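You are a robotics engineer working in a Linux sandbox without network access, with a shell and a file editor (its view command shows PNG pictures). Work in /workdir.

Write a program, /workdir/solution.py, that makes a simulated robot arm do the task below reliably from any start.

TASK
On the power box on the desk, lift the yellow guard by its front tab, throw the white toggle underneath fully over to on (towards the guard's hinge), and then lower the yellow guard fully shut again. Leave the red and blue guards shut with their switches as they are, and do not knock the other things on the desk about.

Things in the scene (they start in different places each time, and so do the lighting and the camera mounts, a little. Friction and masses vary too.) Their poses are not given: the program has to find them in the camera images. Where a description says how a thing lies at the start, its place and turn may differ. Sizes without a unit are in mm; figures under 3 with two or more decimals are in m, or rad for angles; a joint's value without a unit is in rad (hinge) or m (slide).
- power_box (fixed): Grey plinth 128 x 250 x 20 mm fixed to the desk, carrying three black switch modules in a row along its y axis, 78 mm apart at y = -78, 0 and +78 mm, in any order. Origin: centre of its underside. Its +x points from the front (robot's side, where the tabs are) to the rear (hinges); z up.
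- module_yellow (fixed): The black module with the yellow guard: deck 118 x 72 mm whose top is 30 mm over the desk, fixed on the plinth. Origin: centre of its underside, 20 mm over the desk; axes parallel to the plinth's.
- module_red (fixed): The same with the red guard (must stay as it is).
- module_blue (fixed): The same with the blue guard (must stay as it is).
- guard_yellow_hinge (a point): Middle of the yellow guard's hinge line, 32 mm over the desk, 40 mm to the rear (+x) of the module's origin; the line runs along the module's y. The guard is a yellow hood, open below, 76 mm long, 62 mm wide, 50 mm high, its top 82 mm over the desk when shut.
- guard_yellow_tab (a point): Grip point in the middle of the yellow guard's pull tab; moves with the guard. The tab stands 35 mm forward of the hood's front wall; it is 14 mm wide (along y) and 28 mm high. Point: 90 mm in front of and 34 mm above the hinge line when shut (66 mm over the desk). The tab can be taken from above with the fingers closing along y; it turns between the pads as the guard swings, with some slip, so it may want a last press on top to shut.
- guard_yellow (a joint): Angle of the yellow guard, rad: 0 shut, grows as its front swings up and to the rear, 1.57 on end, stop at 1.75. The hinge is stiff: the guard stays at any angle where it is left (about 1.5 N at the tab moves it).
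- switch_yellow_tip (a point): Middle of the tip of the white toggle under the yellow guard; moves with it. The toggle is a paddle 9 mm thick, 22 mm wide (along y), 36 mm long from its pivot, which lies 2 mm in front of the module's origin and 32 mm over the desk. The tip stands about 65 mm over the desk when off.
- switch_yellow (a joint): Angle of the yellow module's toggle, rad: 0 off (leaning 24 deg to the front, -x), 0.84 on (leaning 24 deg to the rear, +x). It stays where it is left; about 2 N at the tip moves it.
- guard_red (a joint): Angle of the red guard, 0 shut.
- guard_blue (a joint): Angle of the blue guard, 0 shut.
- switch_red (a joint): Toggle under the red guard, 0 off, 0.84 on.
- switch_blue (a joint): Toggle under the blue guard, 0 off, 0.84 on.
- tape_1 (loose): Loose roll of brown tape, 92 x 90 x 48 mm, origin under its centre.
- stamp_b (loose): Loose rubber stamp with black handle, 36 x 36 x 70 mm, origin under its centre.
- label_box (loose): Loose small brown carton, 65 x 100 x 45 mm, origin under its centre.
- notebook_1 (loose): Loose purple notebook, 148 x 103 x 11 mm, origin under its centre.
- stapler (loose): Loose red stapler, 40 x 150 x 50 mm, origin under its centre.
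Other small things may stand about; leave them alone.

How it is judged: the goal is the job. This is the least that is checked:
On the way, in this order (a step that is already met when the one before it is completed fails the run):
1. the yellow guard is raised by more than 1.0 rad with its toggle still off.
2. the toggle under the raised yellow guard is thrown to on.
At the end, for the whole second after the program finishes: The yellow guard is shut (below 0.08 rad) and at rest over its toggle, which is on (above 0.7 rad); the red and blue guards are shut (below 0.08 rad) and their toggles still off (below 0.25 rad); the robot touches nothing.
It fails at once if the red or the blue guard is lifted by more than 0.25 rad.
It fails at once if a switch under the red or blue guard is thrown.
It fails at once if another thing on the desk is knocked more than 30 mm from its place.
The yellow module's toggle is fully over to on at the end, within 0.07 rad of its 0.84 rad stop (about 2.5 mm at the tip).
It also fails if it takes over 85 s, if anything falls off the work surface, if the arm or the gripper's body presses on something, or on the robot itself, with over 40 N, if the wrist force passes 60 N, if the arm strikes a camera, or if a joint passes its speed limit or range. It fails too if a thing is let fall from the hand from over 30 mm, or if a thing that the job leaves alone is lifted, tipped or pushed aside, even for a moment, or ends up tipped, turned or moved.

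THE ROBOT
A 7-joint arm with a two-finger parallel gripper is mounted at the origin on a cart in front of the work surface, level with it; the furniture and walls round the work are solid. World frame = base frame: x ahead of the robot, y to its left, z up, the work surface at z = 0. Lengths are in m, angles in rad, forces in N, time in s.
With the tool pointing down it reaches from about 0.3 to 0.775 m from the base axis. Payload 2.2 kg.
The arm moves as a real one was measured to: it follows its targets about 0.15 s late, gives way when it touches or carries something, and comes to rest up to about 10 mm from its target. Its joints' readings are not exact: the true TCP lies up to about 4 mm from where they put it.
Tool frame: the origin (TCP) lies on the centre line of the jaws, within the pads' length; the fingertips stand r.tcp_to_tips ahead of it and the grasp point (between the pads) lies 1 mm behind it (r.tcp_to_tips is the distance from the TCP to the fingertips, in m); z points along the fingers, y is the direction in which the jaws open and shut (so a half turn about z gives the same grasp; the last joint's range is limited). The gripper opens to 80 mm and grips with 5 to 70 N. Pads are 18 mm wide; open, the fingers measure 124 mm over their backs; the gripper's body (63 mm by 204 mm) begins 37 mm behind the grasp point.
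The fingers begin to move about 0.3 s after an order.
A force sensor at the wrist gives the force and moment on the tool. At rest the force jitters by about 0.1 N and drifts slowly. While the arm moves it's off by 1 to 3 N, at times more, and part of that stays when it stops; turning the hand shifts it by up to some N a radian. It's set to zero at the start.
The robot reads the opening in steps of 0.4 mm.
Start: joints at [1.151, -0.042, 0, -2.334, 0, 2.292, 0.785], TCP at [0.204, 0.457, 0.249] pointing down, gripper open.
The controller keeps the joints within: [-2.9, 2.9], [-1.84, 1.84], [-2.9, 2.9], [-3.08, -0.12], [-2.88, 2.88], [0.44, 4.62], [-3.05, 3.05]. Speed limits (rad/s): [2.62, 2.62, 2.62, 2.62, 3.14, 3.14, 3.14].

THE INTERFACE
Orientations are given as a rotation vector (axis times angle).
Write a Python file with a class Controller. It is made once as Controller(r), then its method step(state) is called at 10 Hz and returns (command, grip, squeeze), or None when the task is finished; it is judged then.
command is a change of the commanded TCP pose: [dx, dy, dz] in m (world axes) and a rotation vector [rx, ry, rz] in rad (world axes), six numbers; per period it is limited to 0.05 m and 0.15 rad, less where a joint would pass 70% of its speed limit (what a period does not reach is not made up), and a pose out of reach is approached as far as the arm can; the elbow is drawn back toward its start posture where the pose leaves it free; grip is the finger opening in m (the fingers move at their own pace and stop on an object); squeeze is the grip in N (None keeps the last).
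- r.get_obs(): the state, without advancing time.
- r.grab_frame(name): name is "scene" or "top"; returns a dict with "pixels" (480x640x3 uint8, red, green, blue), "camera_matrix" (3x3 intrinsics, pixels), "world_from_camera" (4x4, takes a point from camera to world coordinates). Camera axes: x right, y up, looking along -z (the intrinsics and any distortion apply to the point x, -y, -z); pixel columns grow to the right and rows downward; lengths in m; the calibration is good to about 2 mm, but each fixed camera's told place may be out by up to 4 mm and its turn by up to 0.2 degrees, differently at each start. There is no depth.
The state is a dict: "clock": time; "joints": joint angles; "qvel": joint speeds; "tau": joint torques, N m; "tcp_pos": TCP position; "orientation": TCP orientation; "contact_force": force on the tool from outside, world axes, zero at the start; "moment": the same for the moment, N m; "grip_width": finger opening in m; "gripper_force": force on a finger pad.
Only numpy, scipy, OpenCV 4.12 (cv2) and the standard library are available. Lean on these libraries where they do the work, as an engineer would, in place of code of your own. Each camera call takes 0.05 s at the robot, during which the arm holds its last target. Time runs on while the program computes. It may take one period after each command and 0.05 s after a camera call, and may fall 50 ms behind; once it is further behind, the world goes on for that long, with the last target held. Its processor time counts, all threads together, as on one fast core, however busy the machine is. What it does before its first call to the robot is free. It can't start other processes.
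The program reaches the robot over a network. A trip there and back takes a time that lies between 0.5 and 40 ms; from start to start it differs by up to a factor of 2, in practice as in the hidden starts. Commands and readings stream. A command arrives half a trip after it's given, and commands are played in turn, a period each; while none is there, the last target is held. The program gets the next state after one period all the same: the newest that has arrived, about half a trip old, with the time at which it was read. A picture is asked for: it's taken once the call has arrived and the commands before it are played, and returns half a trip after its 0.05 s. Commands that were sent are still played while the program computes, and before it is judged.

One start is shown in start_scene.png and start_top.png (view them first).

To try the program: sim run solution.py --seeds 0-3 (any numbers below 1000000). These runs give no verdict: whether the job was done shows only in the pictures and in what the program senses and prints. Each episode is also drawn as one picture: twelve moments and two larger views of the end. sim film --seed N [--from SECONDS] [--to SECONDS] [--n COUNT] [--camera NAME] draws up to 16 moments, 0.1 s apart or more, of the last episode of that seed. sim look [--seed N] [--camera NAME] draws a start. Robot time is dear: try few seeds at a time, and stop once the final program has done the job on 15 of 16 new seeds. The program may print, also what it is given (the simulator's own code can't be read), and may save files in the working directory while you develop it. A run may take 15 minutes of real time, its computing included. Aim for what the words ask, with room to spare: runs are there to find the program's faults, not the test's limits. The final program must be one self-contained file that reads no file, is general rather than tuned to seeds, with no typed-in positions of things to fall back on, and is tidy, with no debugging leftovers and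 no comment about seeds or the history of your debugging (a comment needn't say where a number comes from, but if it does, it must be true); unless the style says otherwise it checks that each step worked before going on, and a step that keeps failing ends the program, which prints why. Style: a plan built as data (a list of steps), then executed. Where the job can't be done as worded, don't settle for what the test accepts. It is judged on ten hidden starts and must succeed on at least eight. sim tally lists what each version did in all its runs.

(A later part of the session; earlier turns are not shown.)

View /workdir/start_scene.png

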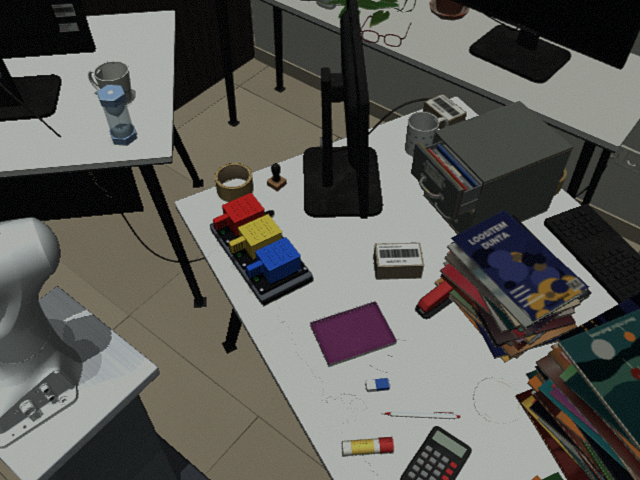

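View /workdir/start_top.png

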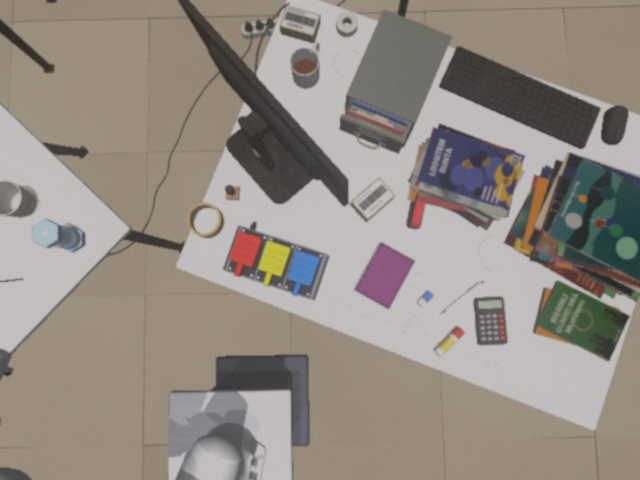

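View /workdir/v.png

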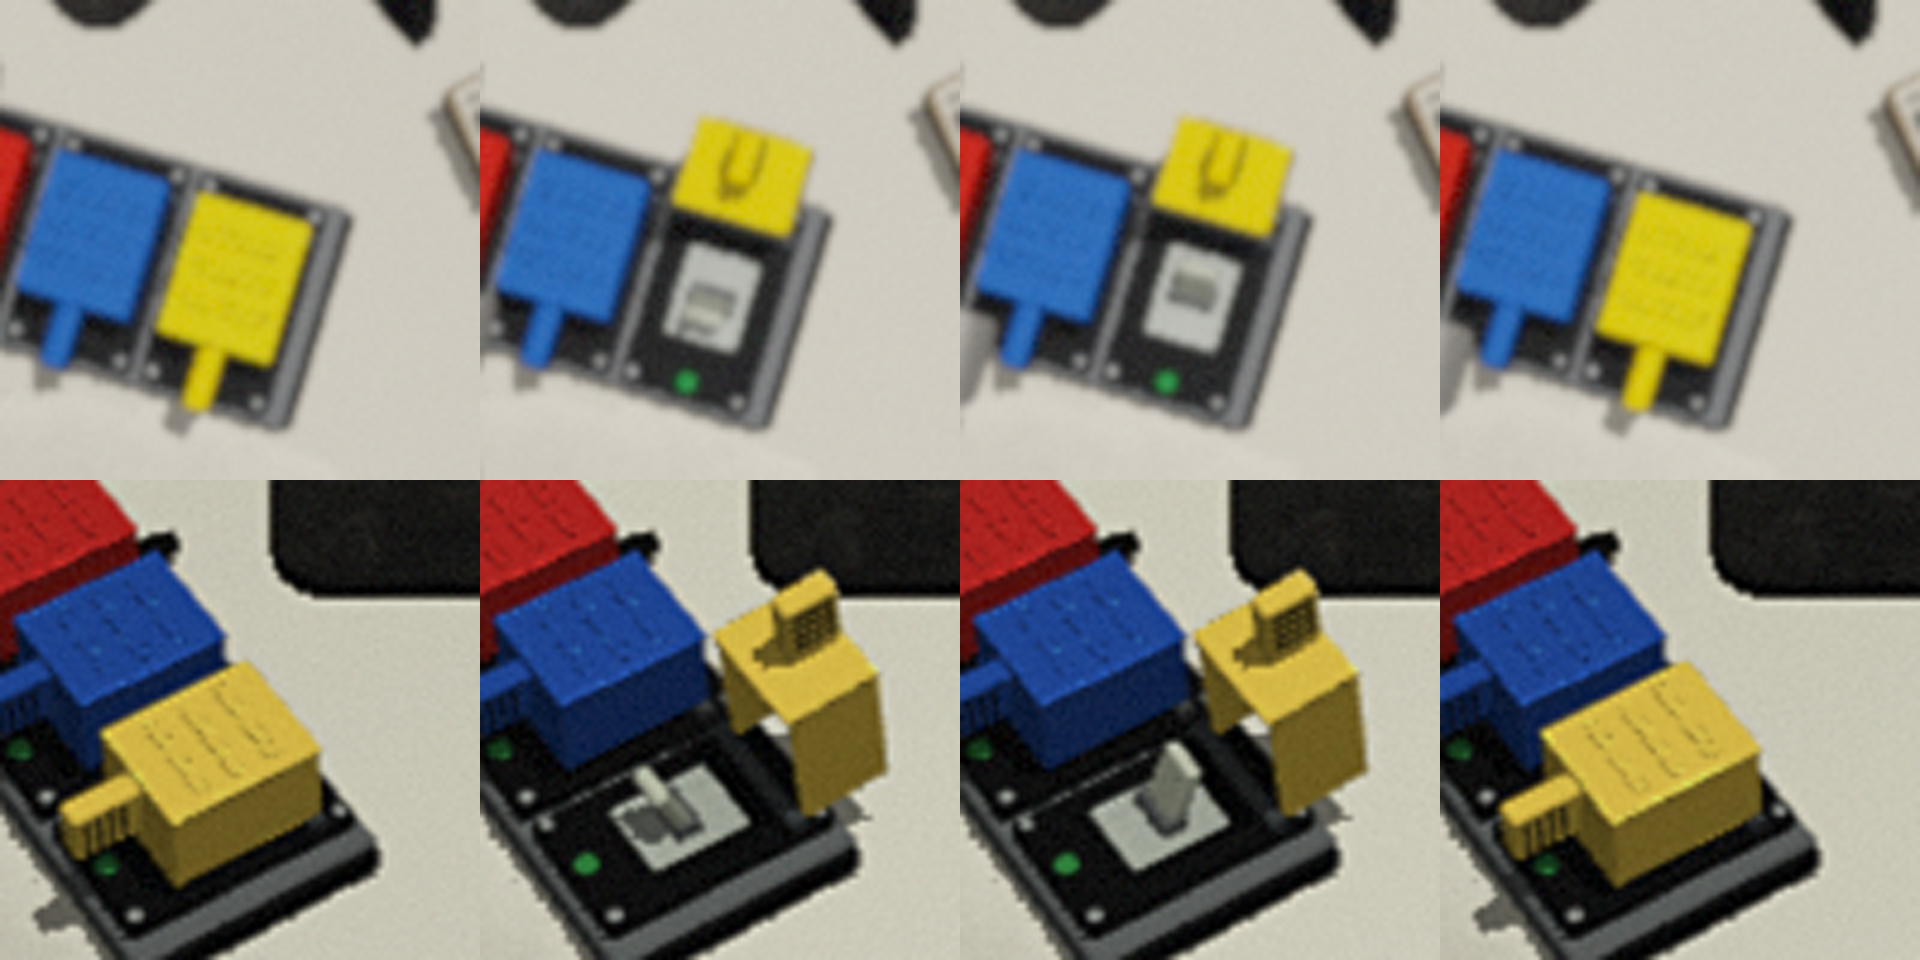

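```bash
cd /workdir; cat > kin.py <<'E'
import numpy as np,pickle
from scipy.spatial.transform import Rotation as Ro
np.set_printoptions(suppress=True,linewidth=200,precision=2)
a=[0,0,0,.0825,-.0825,0,.088];d=[.333,0,.316,0,.384,0,0];al=np.array([0,-1,1,1,-1,1,1])*np.pi/2
L7=.107+.1034
def fk(q,l=None):
    T=np.eye(4);O=[];Z=[]
    for i in range(7):
        c,s,ca,sa=np.cos(q[i]),np.sin(q[i]),np.cos(al[i]),np.sin(al[i])
        T=T@np.array([[c,-s,0,a[i]],[s*ca,c*ca,-sa,-d[i]*sa],[s*sa,c*sa,ca,d[i]*ca],[0,0,0,1]]);O.append(T[:3,3]);Z.append(T[:3,2])
    p=T[:3,3]+T[:3,2]*(l or L7);R=T[:3,:3]@Ro.from_euler('z',-np.pi/4).as_matrix()
    return p,R,np.vstack([np.cross(Z,p-np.array(O)).T,np.array(Z).T])
if __name__=='__main__':
    import sys
    L=pickle.load(open(f'data/run_{sys.argv[1]}.pkl','rb'))
    for s in L['s'][:80:3]+L['s'][80::12]:
        p,R,J=fk(s['joints']);print('%.1f'%s['clock'],s['joints'],s['qvel'],(R.T@(s['tcp_pos']-p)*1000),np.linalg.svd(J)[1][-1].round(3))
E
python3 kin.py 496_209
```

```text
0.0 [ 1.15 -0.04  0.   -2.34  0.    2.29  0.79] [-0.  0.  0.  0.  0.  0.  0.] [-0.  -0.   0.8] 0.219
0.7 [ 1.15 -0.04  0.   -2.34  0.    2.29  0.79] [-0.  0. -0. -0.  0. -0.  0.] [ 0.  -0.   0.8] 0.219
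1.0 [ 1.15 -0.05 -0.01 -2.35 -0.    2.29  0.79] [-0.07 -0.1  -0.07 -0.18 -0.01  0.    0.06] [-0.  -0.   0.8] 0.22
1.3 [ 1.1  -0.13 -0.04 -2.48 -0.05  2.34  0.85] [-0.24 -0.46 -0.11 -0.6  -0.27  0.26  0.31] [-0.  -0.   0.8] 0.225
1.6 [ 0.99 -0.3  -0.08 -2.68 -0.15  2.43  0.96] [-0.54 -0.6  -0.13 -0.74 -0.45  0.35  0.38] [-0.  -0.   0.8] 0.212
1.9 [ 0.77 -0.48 -0.12 -2.9  -0.31  2.55  1.05] [-0.91 -0.56 -0.21 -0.64 -0.57  0.42  0.23] [-0.  -0.   0.8] 0.167
2.2 [ 0.48 -0.6  -0.25 -3.04 -0.56  2.68  1.14] [-0.55 -0.17 -1.04 -0.19 -1.7   0.35  0.78] [ 0.  -0.   0.8] 0.124
2.5 [ 0.3  -0.58 -0.52 -3.05 -0.98  2.84  1.33] [-0.98  0.34 -0.36  0.08 -0.87  0.81  0.43] [ 0.  -0.   0.8] 0.09
2.8 [-0.02 -0.38 -0.51 -2.94 -1.29  3.1   1.59] [-1.19  0.88  0.47  0.65 -1.66  0.83  1.7 ] [ 0.  -0.   0.8] 0.042
3.1 [-0.01 -0.19 -0.59 -2.74 -1.85  3.21  2.19] [ 1.24  0.33 -1.29  0.61 -1.63  0.03  2.07] [ 0.  -0.   0.8] 0.019
3.4 [ 0.42 -0.15 -1.03 -2.63 -2.07  3.21  2.47] [ 1.    0.   -1.03  0.09 -0.01 -0.   -0.  ] [ 0.  -0.   0.8] 0.02
3.7 [ 0.84 -0.17 -1.45 -2.61 -2.14  3.16  2.51] [ 1.78 -0.26 -1.66  0.1  -0.46 -0.56  0.31] [-0.  -0.   0.8] 0.029
4.0 [ 1.2  -0.37 -1.79 -2.62 -2.21  2.9   2.49] [ 0.35 -0.89 -0.46 -0.12 -0.05 -0.66 -0.43] [-0.  -0.   0.8] 0.084
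4.3 [ 1.21 -0.57 -1.83 -2.63 -2.21  2.79  2.37] [-0.01 -0.45 -0.16  0.06  0.   -0.28 -0.26] [ 0.  -0.   0.8] 0.114
4.6 [ 1.2  -0.7  -1.9  -2.59 -2.23  2.73  2.31] [-0.02 -0.44 -0.17  0.13 -0.1  -0.15 -0.18] [ 0.  -0.   0.8] 0.136
4.9 [ 1.19 -0.82 -1.92 -2.57 -2.25  2.69  2.26] [-0.05 -0.27 -0.    0.02 -0.02 -0.12 -0.14] [ 0.  -0.   0.8] 0.148
5.2 [ 1.18 -0.86 -1.92 -2.57 -2.25  2.66  2.23] [-0.04 -0.08  0.03  0.    0.   -0.06 -0.08] [-0.  -0.   0.8] 0.152
5.5 [ 1.16 -0.87 -1.9  -2.57 -2.25  2.64  2.21] [-0.06 -0.    0.07 -0.05 -0.   -0.07 -0.02] [ 0.  -0.   0.8] 0.152
5.8 [ 1.15 -0.87 -1.89 -2.58 -2.25  2.63  2.21] [ 0.   -0.01  0.01 -0.    0.   -0.08 -0.01] [ 0.  -0.   0.8] 0.151
6.1 [ 1.18 -0.91 -1.92 -2.56 -2.27  2.58  2.2 ] [ 0.3  -0.26 -0.28  0.23 -0.16 -0.14 -0.  ] [ 0.  -0.   0.8] 0.159
6.4 [ 1.26 -0.99 -1.99 -2.5  -2.3   2.56  2.2 ] [ 0.09 -0.19 -0.07  0.09 -0.03 -0.03 -0.05] [ 0.  -0.   0.8] 0.176
6.7 [ 1.26 -1.01 -1.99 -2.49 -2.31  2.55  2.19] [ 0.    0.   -0.    0.01 -0.01  0.   -0.01] [ 0.  -0.   0.8] 0.178
7.0 [ 1.26 -1.01 -1.99 -2.49 -2.31  2.55  2.18] [ 0.   -0.01 -0.   -0.    0.   -0.   -0.01] [ 0.  -0.   0.8] 0.178
7.3 [ 1.26 -1.01 -1.99 -2.49 -2.31  2.55  2.18] [ 0.   -0.01  0.    0.    0.   -0.   -0.01] [ 0.  -0.   0.8] 0.178
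7.6 [ 1.26 -1.01 -1.99 -2.49 -2.31  2.55  2.18] [ 0.   -0.01 -0.    0.    0.   -0.   -0.  ] [ 0.  -0.   0.8] 0.178
7.9 [ 1.26 -1.02 -1.99 -2.49 -2.31  2.54  2.17] [-0. -0. -0.  0.  0.  0.  0.] [ 0.  -0.   0.8] 0.179
8.2 [ 1.26 -1.02 -1.99 -2.49 -2.31  2.54  2.17] [-0. -0.  0.  0.  0.  0. -0.] [ 0.  -0.   0.8] 0.179
8.4 [ 1.26 -1.02 -1.99 -2.49 -2.31  2.54  2.17] [-0. -0.  0. -0. -0.  0. -0.] [ 0.  -0.   0.8] 0.179
9.6 [ 1.29 -0.99 -1.88 -2.4  -2.06  2.54  2.01] [ 0.15  0.03  0.02  0.18  0.25 -0.   -0.15] [ 0.  -0.   0.8] 0.173
10.8 [ 1.48 -0.99 -1.94 -2.2  -1.91  2.54  1.91] [ 0.1   0.   -0.05  0.09  0.03  0.   -0.01] [ 0.  -0.   0.8] 0.185
12.0 [ 1.52 -0.99 -1.95 -2.16 -1.9   2.58  1.91] [ 0.02  0.    0.    0.02 -0.    0.01 -0.  ] [ 0.  -0.   0.8] 0.179
13.2 [ 1.39 -0.83 -1.6  -2.38 -1.31  2.44  1.73] [ 0.08  0.29  0.74 -0.31  1.4  -0.77 -0.18] [-0.  -0.   0.8] 0.155
14.5 [ 1.21 -0.62 -1.59 -2.41 -0.86  2.37  1.32] [-0.23  0.   -0.29  0.06  0.09  0.17 -0.57] [-0.  -0.   0.8] 0.125
15.7 [ 1.52 -0.59 -2.03 -2.4  -0.95  2.59  1.33] [ 0.08  0.06 -0.13  0.   -0.2  -0.    0.22] [-0.  -0.   0.8] 0.127
16.9 [ 1.53 -0.56 -2.05 -2.42 -1.03  2.59  1.41] [-0.04 -0.    0.04 -0.02 -0.   -0.    0.  ] [-0.  -0.   0.8] 0.121
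18.1 [ 1.61 -0.68 -2.16 -2.37 -1.22  2.59  1.53] [-0.   -0.06  0.    0.03 -0.03  0.    0.01] [-0.  -0.   0.8] 0.145
19.3 [ 1.61 -0.74 -2.15 -2.33 -1.24  2.57  1.54] [-0.   -0.06  0.02  0.06 -0.01 -0.04 -0.  ] [-0.  -0.   0.8] 0.155
20.5 [ 1.63 -0.79 -2.14 -2.27 -1.24  2.53  1.54] [ 0.03 -0.05 -0.    0.06  0.   -0.04 -0.  ] [-0.  -0.   0.8] 0.172
21.7 [ 1.65 -0.8  -2.13 -2.25 -1.24  2.49  1.53] [-0.  0.  0. -0. -0.  0. -0.] [-0.  -0.   0.8] 0.177
22.9 [ 1.26 -0.63 -1.69 -2.39 -0.93  2.41  1.34] [-0.25  0.2   0.25 -0.13  0.28  0.01 -0.16] [-0.  -0.   0.8] 0.127
24.2 [ 1.33 -0.33 -1.45 -2.47 -0.58  2.51  1.43] [-0.26  0.28 -0.16 -0.12 -0.    0.66 -0.3 ] [-0.  -0.   0.8] 0.072
25.4 [ 1.8  -0.34 -2.28 -2.37 -1.33  2.99  1.8 ] [-0.11 -0.25  0.14  0.12 -0.27 -0.15  0.15] [-0.  -0.   0.8] 0.072
26.6 [ 1.51 -0.64 -2.03 -2.27 -1.76  2.84  2.01] [-0.14 -0.14  0.18 -0.01 -0.03 -0.17 -0.01] [-0.  -0.   0.8] 0.116
27.8 [ 1.52 -0.89 -2.01 -2.2  -1.88  2.68  1.97] [-0.   -0.12  0.    0.05 -0.03 -0.03 -0.04] [-0.  -0.   0.8] 0.157
29.0 [ 1.51 -0.92 -1.99 -2.19 -1.9   2.64  1.95] [-0.03 -0.03  0.02 -0.   -0.01 -0.   -0.02] [-0.  -0.   0.8] 0.166
30.2 [ 1.49 -0.94 -1.97 -2.2  -1.9   2.62  1.94] [-0.02 -0.03  0.02 -0.   -0.02 -0.04 -0.02] [ 0.  -0.   0.8] 0.17
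31.4 [ 1.39 -0.94 -1.92 -2.3  -1.96  2.62  1.96] [-0.21 -0.    0.08 -0.22 -0.17  0.    0.11] [ 0.  -0.   0.8] 0.167
32.6 [ 1.26 -0.95 -1.96 -2.49 -2.24  2.57  2.16] [-0.01 -0.08 -0.09 -0.04 -0.21 -0.04  0.11] [ 0.  -0.   0.8] 0.17
33.8 [ 1.26 -1.   -1.99 -2.5  -2.31  2.55  2.19] [ 0.   -0.05  0.   -0.06 -0.    0.    0.  ] [ 0.  -0.   0.8] 0.177
35.0 [ 1.12 -0.96 -1.84 -2.59 -2.21  2.57  2.15] [-0.29  0.26  0.28 -0.18  0.29  0.1  -0.12] [ 0.  -0.   0.8] 0.154
36.2 [ 1.39 -0.82 -1.87 -2.35 -1.19  2.39  1.47] [ 0.18  0.   -0.25  0.06 -0.   -0.   -0.03] [-0.  -0.   0.8] 0.164
37.4 [ 1.5  -0.77 -1.96 -2.31 -1.17  2.41  1.47] [ 0.02  0.03 -0.03 -0.    0.02  0.03 -0.01] [ 0.  -0.   0.8] 0.162
38.6 [ 1.55 -0.75 -2.02 -2.3  -1.17  2.44  1.47] [ 0.02  0.02 -0.01 -0.    0.    0.   -0.  ] [-0.  -0.   0.8] 0.163
39.8 [ 1.22 -0.57 -1.64 -2.4  -0.88  2.4   1.31] [-0.09  0.14  0.19 -0.15  0.23 -0.   -0.01] [-0.  -0.   0.8] 0.115
```

```bash
cd /workdir; (for s in $(seq 10 33); do sim look --seed $s --camera top; done > looks.txt 2>&1 &) ; cat > iksim.py <<'E'
from kin import *
Q0=np.array([1.151,-0.042,0,-2.334,0,2.292,0.785]);VL=np.array([2.62]*4+[3.14]*3)*.07
LO=np.array([-2.9,-1.84,-2.9,-3.08,-2.88,.44,-3.05]);HI=np.array([2.9,1.84,2.9,-.12,2.88,4.62,3.05])
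def ikstep(q,dx,k):
    p,R,_=fk(q,.2112);pt=p+dx[:3];Rt=Ro.from_rotvec(dx[3:]).as_matrix()@R;q1=q.copy()
    for it in range(6):
        p,R,J=fk(q1,.2112);e=np.r_[pt-p,Ro.from_matrix(Rt@R.T).as_rotvec()]
        dq=J.T@np.linalg.solve(J@J.T+1e-4*np.eye(6),e)
        if it==0: dq+=k*(np.eye(7)-np.linalg.pinv(J)@J)@(Q0-q1)
        q1=np.clip(q1+dq,LO,HI)
    s=np.max(abs(q1-q)/VL);return q+(q1-q)/max(s,1),s
if __name__=='__main__':
    L=pickle.load(open('data/run_496_209.pkl','rb'));S=L['s']
    P=[s['want']+s['trim'][:3] for s in S];Rr=[Ro.from_rotvec(s['trim'][3:])*Ro.from_rotvec(s['err'][3:])*Ro.from_rotvec(s['orientation']) for s in S]
    for k in(0,.005,.01,.02,.05,.1):
        q=Q0.copy();Q=[q]
        for i in range(1,len(S)):
            q,s=ikstep(q,np.r_[P[i]-P[i-1],(Rr[i]*Rr[i-1].inv()).as_rotvec()],k);Q.append(q)
        print(k);[print('  ',S[i+2]['joints'],Q[i]) for i in(15,22,70,170,280,390)]
E
python3 iksim.py
```

```text
0
   [ 0.57 -0.57 -0.18 -3.01 -0.43  2.64  1.09] [ 0.48 -0.64 -0.18 -3.07 -0.51  2.73  1.15]
   [-0.02 -0.38 -0.51 -2.94 -1.29  3.1   1.59] [-0.4  -0.24 -0.09 -2.94 -0.84  3.3   1.29]
   [ 1.26 -1.01 -1.99 -2.49 -2.31  2.55  2.18] [-0.72  0.58  0.23 -2.57 -0.01  3.78  0.62]
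   [ 1.61 -0.67 -2.16 -2.39 -1.2   2.59  1.52] [-0.42  0.44 -0.03 -2.4   0.04  3.    0.69]
   [ 1.52 -0.91 -1.99 -2.19 -1.9   2.64  1.96] [-0.63  0.6   0.09 -2.21 -0.27  3.55  0.88]
   [ 1.22 -0.57 -1.64 -2.4  -0.88  2.4   1.31] [-1.15  0.2   0.63 -2.38 -0.27  2.77  0.86]
0.005
   [ 0.57 -0.57 -0.18 -3.01 -0.43  2.64  1.09] [ 0.48 -0.63 -0.18 -3.07 -0.51  2.73  1.15]
   [-0.02 -0.38 -0.51 -2.94 -1.29  3.1   1.59] [-0.4  -0.24 -0.09 -2.95 -0.82  3.3   1.28]
   [ 1.26 -1.01 -1.99 -2.49 -2.31  2.55  2.18] [-0.58  0.57  0.07 -2.57 -0.13  3.78  0.76]
   [ 1.61 -0.67 -2.16 -2.39 -1.2   2.59  1.52] [-0.51  0.44  0.04 -2.4  -0.12  3.    0.82]
   [ 1.52 -0.91 -1.99 -2.19 -1.9   2.64  1.96] [-0.63  0.6   0.08 -2.21 -0.28  3.55  0.89]
   [ 1.22 -0.57 -1.64 -2.4  -0.88  2.4   1.31] [-1.08  0.17  0.56 -2.44 -0.22  2.87  0.82]
0.01
   [ 0.57 -0.57 -0.18 -3.01 -0.43  2.64  1.09] [ 0.48 -0.63 -0.18 -3.07 -0.51  2.73  1.15]
   [-0.02 -0.38 -0.51 -2.94 -1.29  3.1   1.59] [-0.4  -0.24 -0.09 -2.95 -0.8   3.3   1.27]
   [ 1.26 -1.01 -1.99 -2.49 -2.31  2.55  2.18] [-0.48  0.57 -0.05 -2.57 -0.21  3.79  0.87]
   [ 1.61 -0.67 -2.16 -2.39 -1.2   2.59  1.52] [-0.48  0.44  0.01 -2.4  -0.07  3.    0.78]
   [ 1.52 -0.91 -1.99 -2.19 -1.9   2.64  1.96] [-0.67  0.6   0.15 -2.22 -0.19  3.54  0.79]
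   [ 1.22 -0.57 -1.64 -2.4  -0.88  2.4   1.31] [-0.95  0.15  0.43 -2.46 -0.14  2.9   0.76]
0.02
   [ 0.57 -0.57 -0.18 -3.01 -0.43  2.64  1.09] [ 0.48 -0.63 -0.17 -3.07 -0.5   2.73  1.15]
   [-0.02 -0.38 -0.51 -2.94 -1.29  3.1   1.59] [-0.39 -0.25 -0.09 -2.95 -0.77  3.3   1.24]
   [ 1.26 -1.01 -1.99 -2.49 -2.31  2.55  2.18] [-0.34  0.58 -0.2  -2.56 -0.31  3.81  1.01]
   [ 1.61 -0.67 -2.16 -2.39 -1.2   2.59  1.52] [-0.34  0.44 -0.09 -2.39  0.17  3.    0.6 ]
   [ 1.52 -0.91 -1.99 -2.19 -1.9   2.64  1.96] [-0.66  0.55  0.17 -2.25 -0.1   3.48  0.73]
   [ 1.22 -0.57 -1.64 -2.4  -0.88  2.4   1.31] [-0.67  0.11  0.19 -2.51 -0.03  2.9   0.7 ]
0.05
   [ 0.57 -0.57 -0.18 -3.01 -0.43  2.64  1.09] [ 0.47 -0.63 -0.16 -3.07 -0.49  2.73  1.14]
   [-0.02 -0.38 -0.51 -2.94 -1.29  3.1   1.59] [-0.37 -0.25 -0.08 -2.96 -0.68  3.3   1.17]
   [ 1.26 -1.01 -1.99 -2.49 -2.31  2.55  2.18] [-0.23  0.6  -0.33 -2.55 -0.38  3.82  1.12]
   [ 1.61 -0.67 -2.16 -2.39 -1.2   2.59  1.52] [-0.12  0.46 -0.26 -2.37  0.51  2.96  0.34]
   [ 1.52 -0.91 -1.99 -2.19 -1.9   2.64  1.96] [-0.59  0.53  0.09 -2.26 -0.22  3.46  0.87]
   [ 1.22 -0.57 -1.64 -2.4  -0.88  2.4   1.31] [-0.51  0.08  0.08 -2.59  0.11  3.    0.61]
0.1
   [ 0.57 -0.57 -0.18 -3.01 -0.43  2.64  1.09] [ 0.46 -0.63 -0.14 -3.07 -0.47  2.74  1.12]
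   [-0.02 -0.38 -0.51 -2.94 -1.29  3.1   1.59] [-0.34 -0.26 -0.08 -2.97 -0.55  3.3   1.07]
   [ 1.26 -1.01 -1.99 -2.49 -2.31  2.55  2.18] [-0.22  0.6  -0.33 -2.55 -0.38  3.82  1.12]
   [ 1.61 -0.67 -2.16 -2.39 -1.2   2.59  1.52] [-0.08  0.46 -0.29 -2.37  0.56  2.96  0.31]
   [ 1.52 -0.91 -1.99 -2.19 -1.9   2.64  1.96] [-0.55  0.53  0.03 -2.25 -0.33  3.46  0.98]
   [ 1.22 -0.57 -1.64 -2.4  -0.88  2.4   1.31] [-0.32  0.07 -0.09 -2.59  0.18  3.01  0.56]
```

```bash
cd /workdir; cat > map.py <<'E'
from iksim import *
from scipy.optimize import least_squares
for lean in(0,.15,.3,.45,.6):
  print('lean',lean,' r=.34 .38 .42 .46 .5 .54 .58 .62 (q2,q4,q6,sigma)')
  for z in(.065,.13,.17,.22):
    row=[]
    for r in np.arange(.34,.63,.04):
        def Q(v): return np.array([0,v[0],0,v[1],0,v[2],.785])
        v=least_squares(lambda v:np.r_[fk(Q(v),.2112)[0][[0,2]]-(r,z),v[2]-v[0]+v[1]-lean],[.2,-2.4,2.6]).x
        row.append('%5.2f %5.2f %4.2f %.3f'%(*v,np.linalg.svd(fk(Q(v),.2112)[2])[1][-1]))
    print(z,' | '.join(row))
E
python3 map.py; sleep 200; cat looks.txt | wc -l
```

```text
lean 0  r=.34 .38 .42 .46 .5 .54 .58 .62 (q2,q4,q6,sigma)
0.065  0.08 -2.90 2.98 0.131 |  0.15 -2.77 2.92 0.169 |  0.22 -2.65 2.87 0.203 |  0.29 -2.52 2.81 0.229 |  0.36 -2.39 2.75 0.225 |  0.44 -2.25 2.68 0.215 |  0.52 -2.10 2.62 0.202 |  0.60 -1.94 2.54 0.187
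0.13 -0.19 -2.92 2.72 0.166 | -0.08 -2.79 2.71 0.193 |  0.01 -2.67 2.68 0.216 |  0.11 -2.54 2.64 0.228 |  0.20 -2.40 2.60 0.224 |  0.29 -2.26 2.55 0.215 |  0.38 -2.11 2.49 0.203 |  0.47 -1.95 2.42 0.188
0.17 -0.34 -2.90 2.57 0.170 | -0.21 -2.78 2.57 0.195 | -0.10 -2.65 2.56 0.217 |  0.01 -2.53 2.53 0.227 |  0.11 -2.39 2.50 0.223 |  0.20 -2.25 2.45 0.214 |  0.30 -2.10 2.40 0.202 |  0.40 -1.94 2.35 0.187
0.22 -0.48 -2.86 2.38 0.179 | -0.34 -2.74 2.40 0.203 | -0.22 -2.62 2.40 0.221 | -0.10 -2.49 2.39 0.226 |  0.01 -2.36 2.37 0.221 |  0.11 -2.22 2.34 0.211 |  0.22 -2.07 2.29 0.199 |  0.33 -1.91 2.24 0.184
lean 0.15  r=.34 .38 .42 .46 .5 .54 .58 .62 (q2,q4,q6,sigma)
0.065  0.10 -2.97 3.23 0.057 |  0.16 -2.86 3.17 0.081 |  0.22 -2.74 3.11 0.115 |  0.28 -2.61 3.05 0.148 |  0.35 -2.48 2.98 0.181 |  0.42 -2.35 2.92 0.213 |  0.49 -2.21 2.85 0.213 |  0.57 -2.05 2.78 0.200
0.13 -0.21 -3.01 2.95 0.145 | -0.11 -2.89 2.93 0.151 | -0.01 -2.76 2.90 0.153 |  0.08 -2.64 2.87 0.171 |  0.17 -2.50 2.82 0.196 |  0.25 -2.37 2.77 0.224 |  0.34 -2.23 2.72 0.214 |  0.43 -2.07 2.66 0.201
0.17 -0.38 -3.00 2.77 0.147 | -0.25 -2.88 2.78 0.174 | -0.14 -2.76 2.77 0.199 | -0.03 -2.63 2.75 0.216 |  0.07 -2.50 2.72 0.227 |  0.16 -2.36 2.68 0.223 |  0.26 -2.22 2.63 0.213 |  0.35 -2.07 2.57 0.200
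0.22 -0.56 -2.96 2.55 0.156 | -0.41 -2.85 2.59 0.182 | -0.28 -2.73 2.60 0.205 | -0.16 -2.60 2.60 0.223 | -0.05 -2.47 2.58 0.227 |  0.06 -2.34 2.55 0.221 |  0.16 -2.20 2.51 0.210 |  0.27 -2.05 2.47 0.197
lean 0.3  r=.34 .38 .42 .46 .5 .54 .58 .62 (q2,q4,q6,sigma)
0.065  0.18 -3.03 3.51 0.129 |  0.22 -2.92 3.43 0.119 |  0.26 -2.80 3.36 0.114 |  0.31 -2.68 3.29 0.121 |  0.37 -2.56 3.23 0.136 |  0.43 -2.43 3.16 0.157 |  0.49 -2.29 3.09 0.183 |  0.56 -2.15 3.01 0.209
0.13 -0.19 -3.09 3.20 0.089 | -0.09 -2.97 3.18 0.045 |  0.00 -2.85 3.15 0.036 |  0.08 -2.72 3.10 0.066 |  0.17 -2.59 3.06 0.102 |  0.25 -2.46 3.01 0.137 |  0.33 -2.32 2.95 0.171 |  0.41 -2.18 2.89 0.204
0.17 -0.40 -3.09 2.99 0.125 | -0.26 -2.97 3.01 0.151 | -0.15 -2.85 3.00 0.122 | -0.05 -2.72 2.98 0.114 |  0.05 -2.60 2.95 0.127 |  0.14 -2.46 2.91 0.151 |  0.23 -2.33 2.86 0.180 |  0.33 -2.18 2.81 0.211
0.22 -0.62 -3.06 2.75 0.133 | -0.45 -2.95 2.80 0.159 | -0.31 -2.83 2.82 0.185 | -0.19 -2.70 2.82 0.193 | -0.08 -2.58 2.80 0.185 |  0.03 -2.45 2.78 0.191 |  0.13 -2.31 2.74 0.208 |  0.23 -2.17 2.70 0.209
lean 0.45  r=.34 .38 .42 .46 .5 .54 .58 .62 (q2,q4,q6,sigma)
0.065  0.31 -3.06 3.82 0.129 |  0.31 -2.96 3.72 0.152 |  0.34 -2.85 3.63 0.156 |  0.37 -2.73 3.55 0.152 |  0.42 -2.61 3.48 0.150 |  0.47 -2.49 3.40 0.152 |  0.52 -2.36 3.33 0.160 |  0.58 -2.22 3.25 0.174
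0.13 -0.10 -3.15 3.49 0.096 | -0.03 -3.03 3.45 0.081 |  0.05 -2.91 3.41 0.067 |  0.12 -2.79 3.36 0.063 |  0.19 -2.66 3.31 0.072 |  0.27 -2.53 3.25 0.093 |  0.34 -2.40 3.19 0.118 |  0.42 -2.26 3.13 0.146
0.17 -0.36 -3.17 3.26 0.107 | -0.23 -3.05 3.27 0.088 | -0.12 -2.92 3.25 0.047 | -0.03 -2.80 3.23 0.012 |  0.06 -2.67 3.19 0.034 |  0.15 -2.55 3.15 0.069 |  0.24 -2.41 3.10 0.104 |  0.32 -2.27 3.04 0.138
0.22 -0.64 -3.16 2.97 0.110 | -0.46 -3.04 3.03 0.138 | -0.31 -2.92 3.05 0.141 | -0.19 -2.79 3.05 0.108 | -0.08 -2.67 3.04 0.091 |  0.02 -2.54 3.01 0.096 |  0.12 -2.41 2.97 0.118 |  0.21 -2.27 2.93 0.147
lean 0.6  r=.34 .38 .42 .46 .5 .54 .58 .62 (q2,q4,q6,sigma)
0.065  0.48 -3.06 4.13 0.129 |  0.45 -2.96 4.01 0.149 |  0.45 -2.86 3.91 0.171 |  0.46 -2.75 3.82 0.181 |  0.49 -2.64 3.73 0.180 |  0.53 -2.52 3.65 0.178 |  0.57 -2.40 3.57 0.175 |  0.63 -2.26 3.49 0.176
0.13  0.05 -3.18 3.83 0.103 |  0.09 -3.06 3.76 0.129 |  0.14 -2.95 3.69 0.130 |  0.20 -2.83 3.63 0.127 |  0.25 -2.71 3.56 0.123 |  0.32 -2.59 3.50 0.122 |  0.38 -2.46 3.44 0.125 |  0.45 -2.32 3.37 0.134
0.17 -0.25 -3.22 3.57 0.094 | -0.14 -3.10 3.56 0.097 | -0.05 -2.98 3.53 0.088 |  0.03 -2.86 3.49 0.079 |  0.11 -2.73 3.45 0.073 |  0.19 -2.61 3.40 0.076 |  0.27 -2.48 3.34 0.087 |  0.34 -2.34 3.28 0.106
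0.22 -0.60 -3.24 3.24 0.091 | -0.42 -3.11 3.30 0.120 | -0.28 -2.99 3.31 0.091 | -0.16 -2.87 3.31 0.056 | -0.06 -2.74 3.29 0.020 |  0.04 -2.61 3.25 0.014 |  0.13 -2.48 3.22 0.048 |  0.22 -2.34 3.17 0.081
24
```

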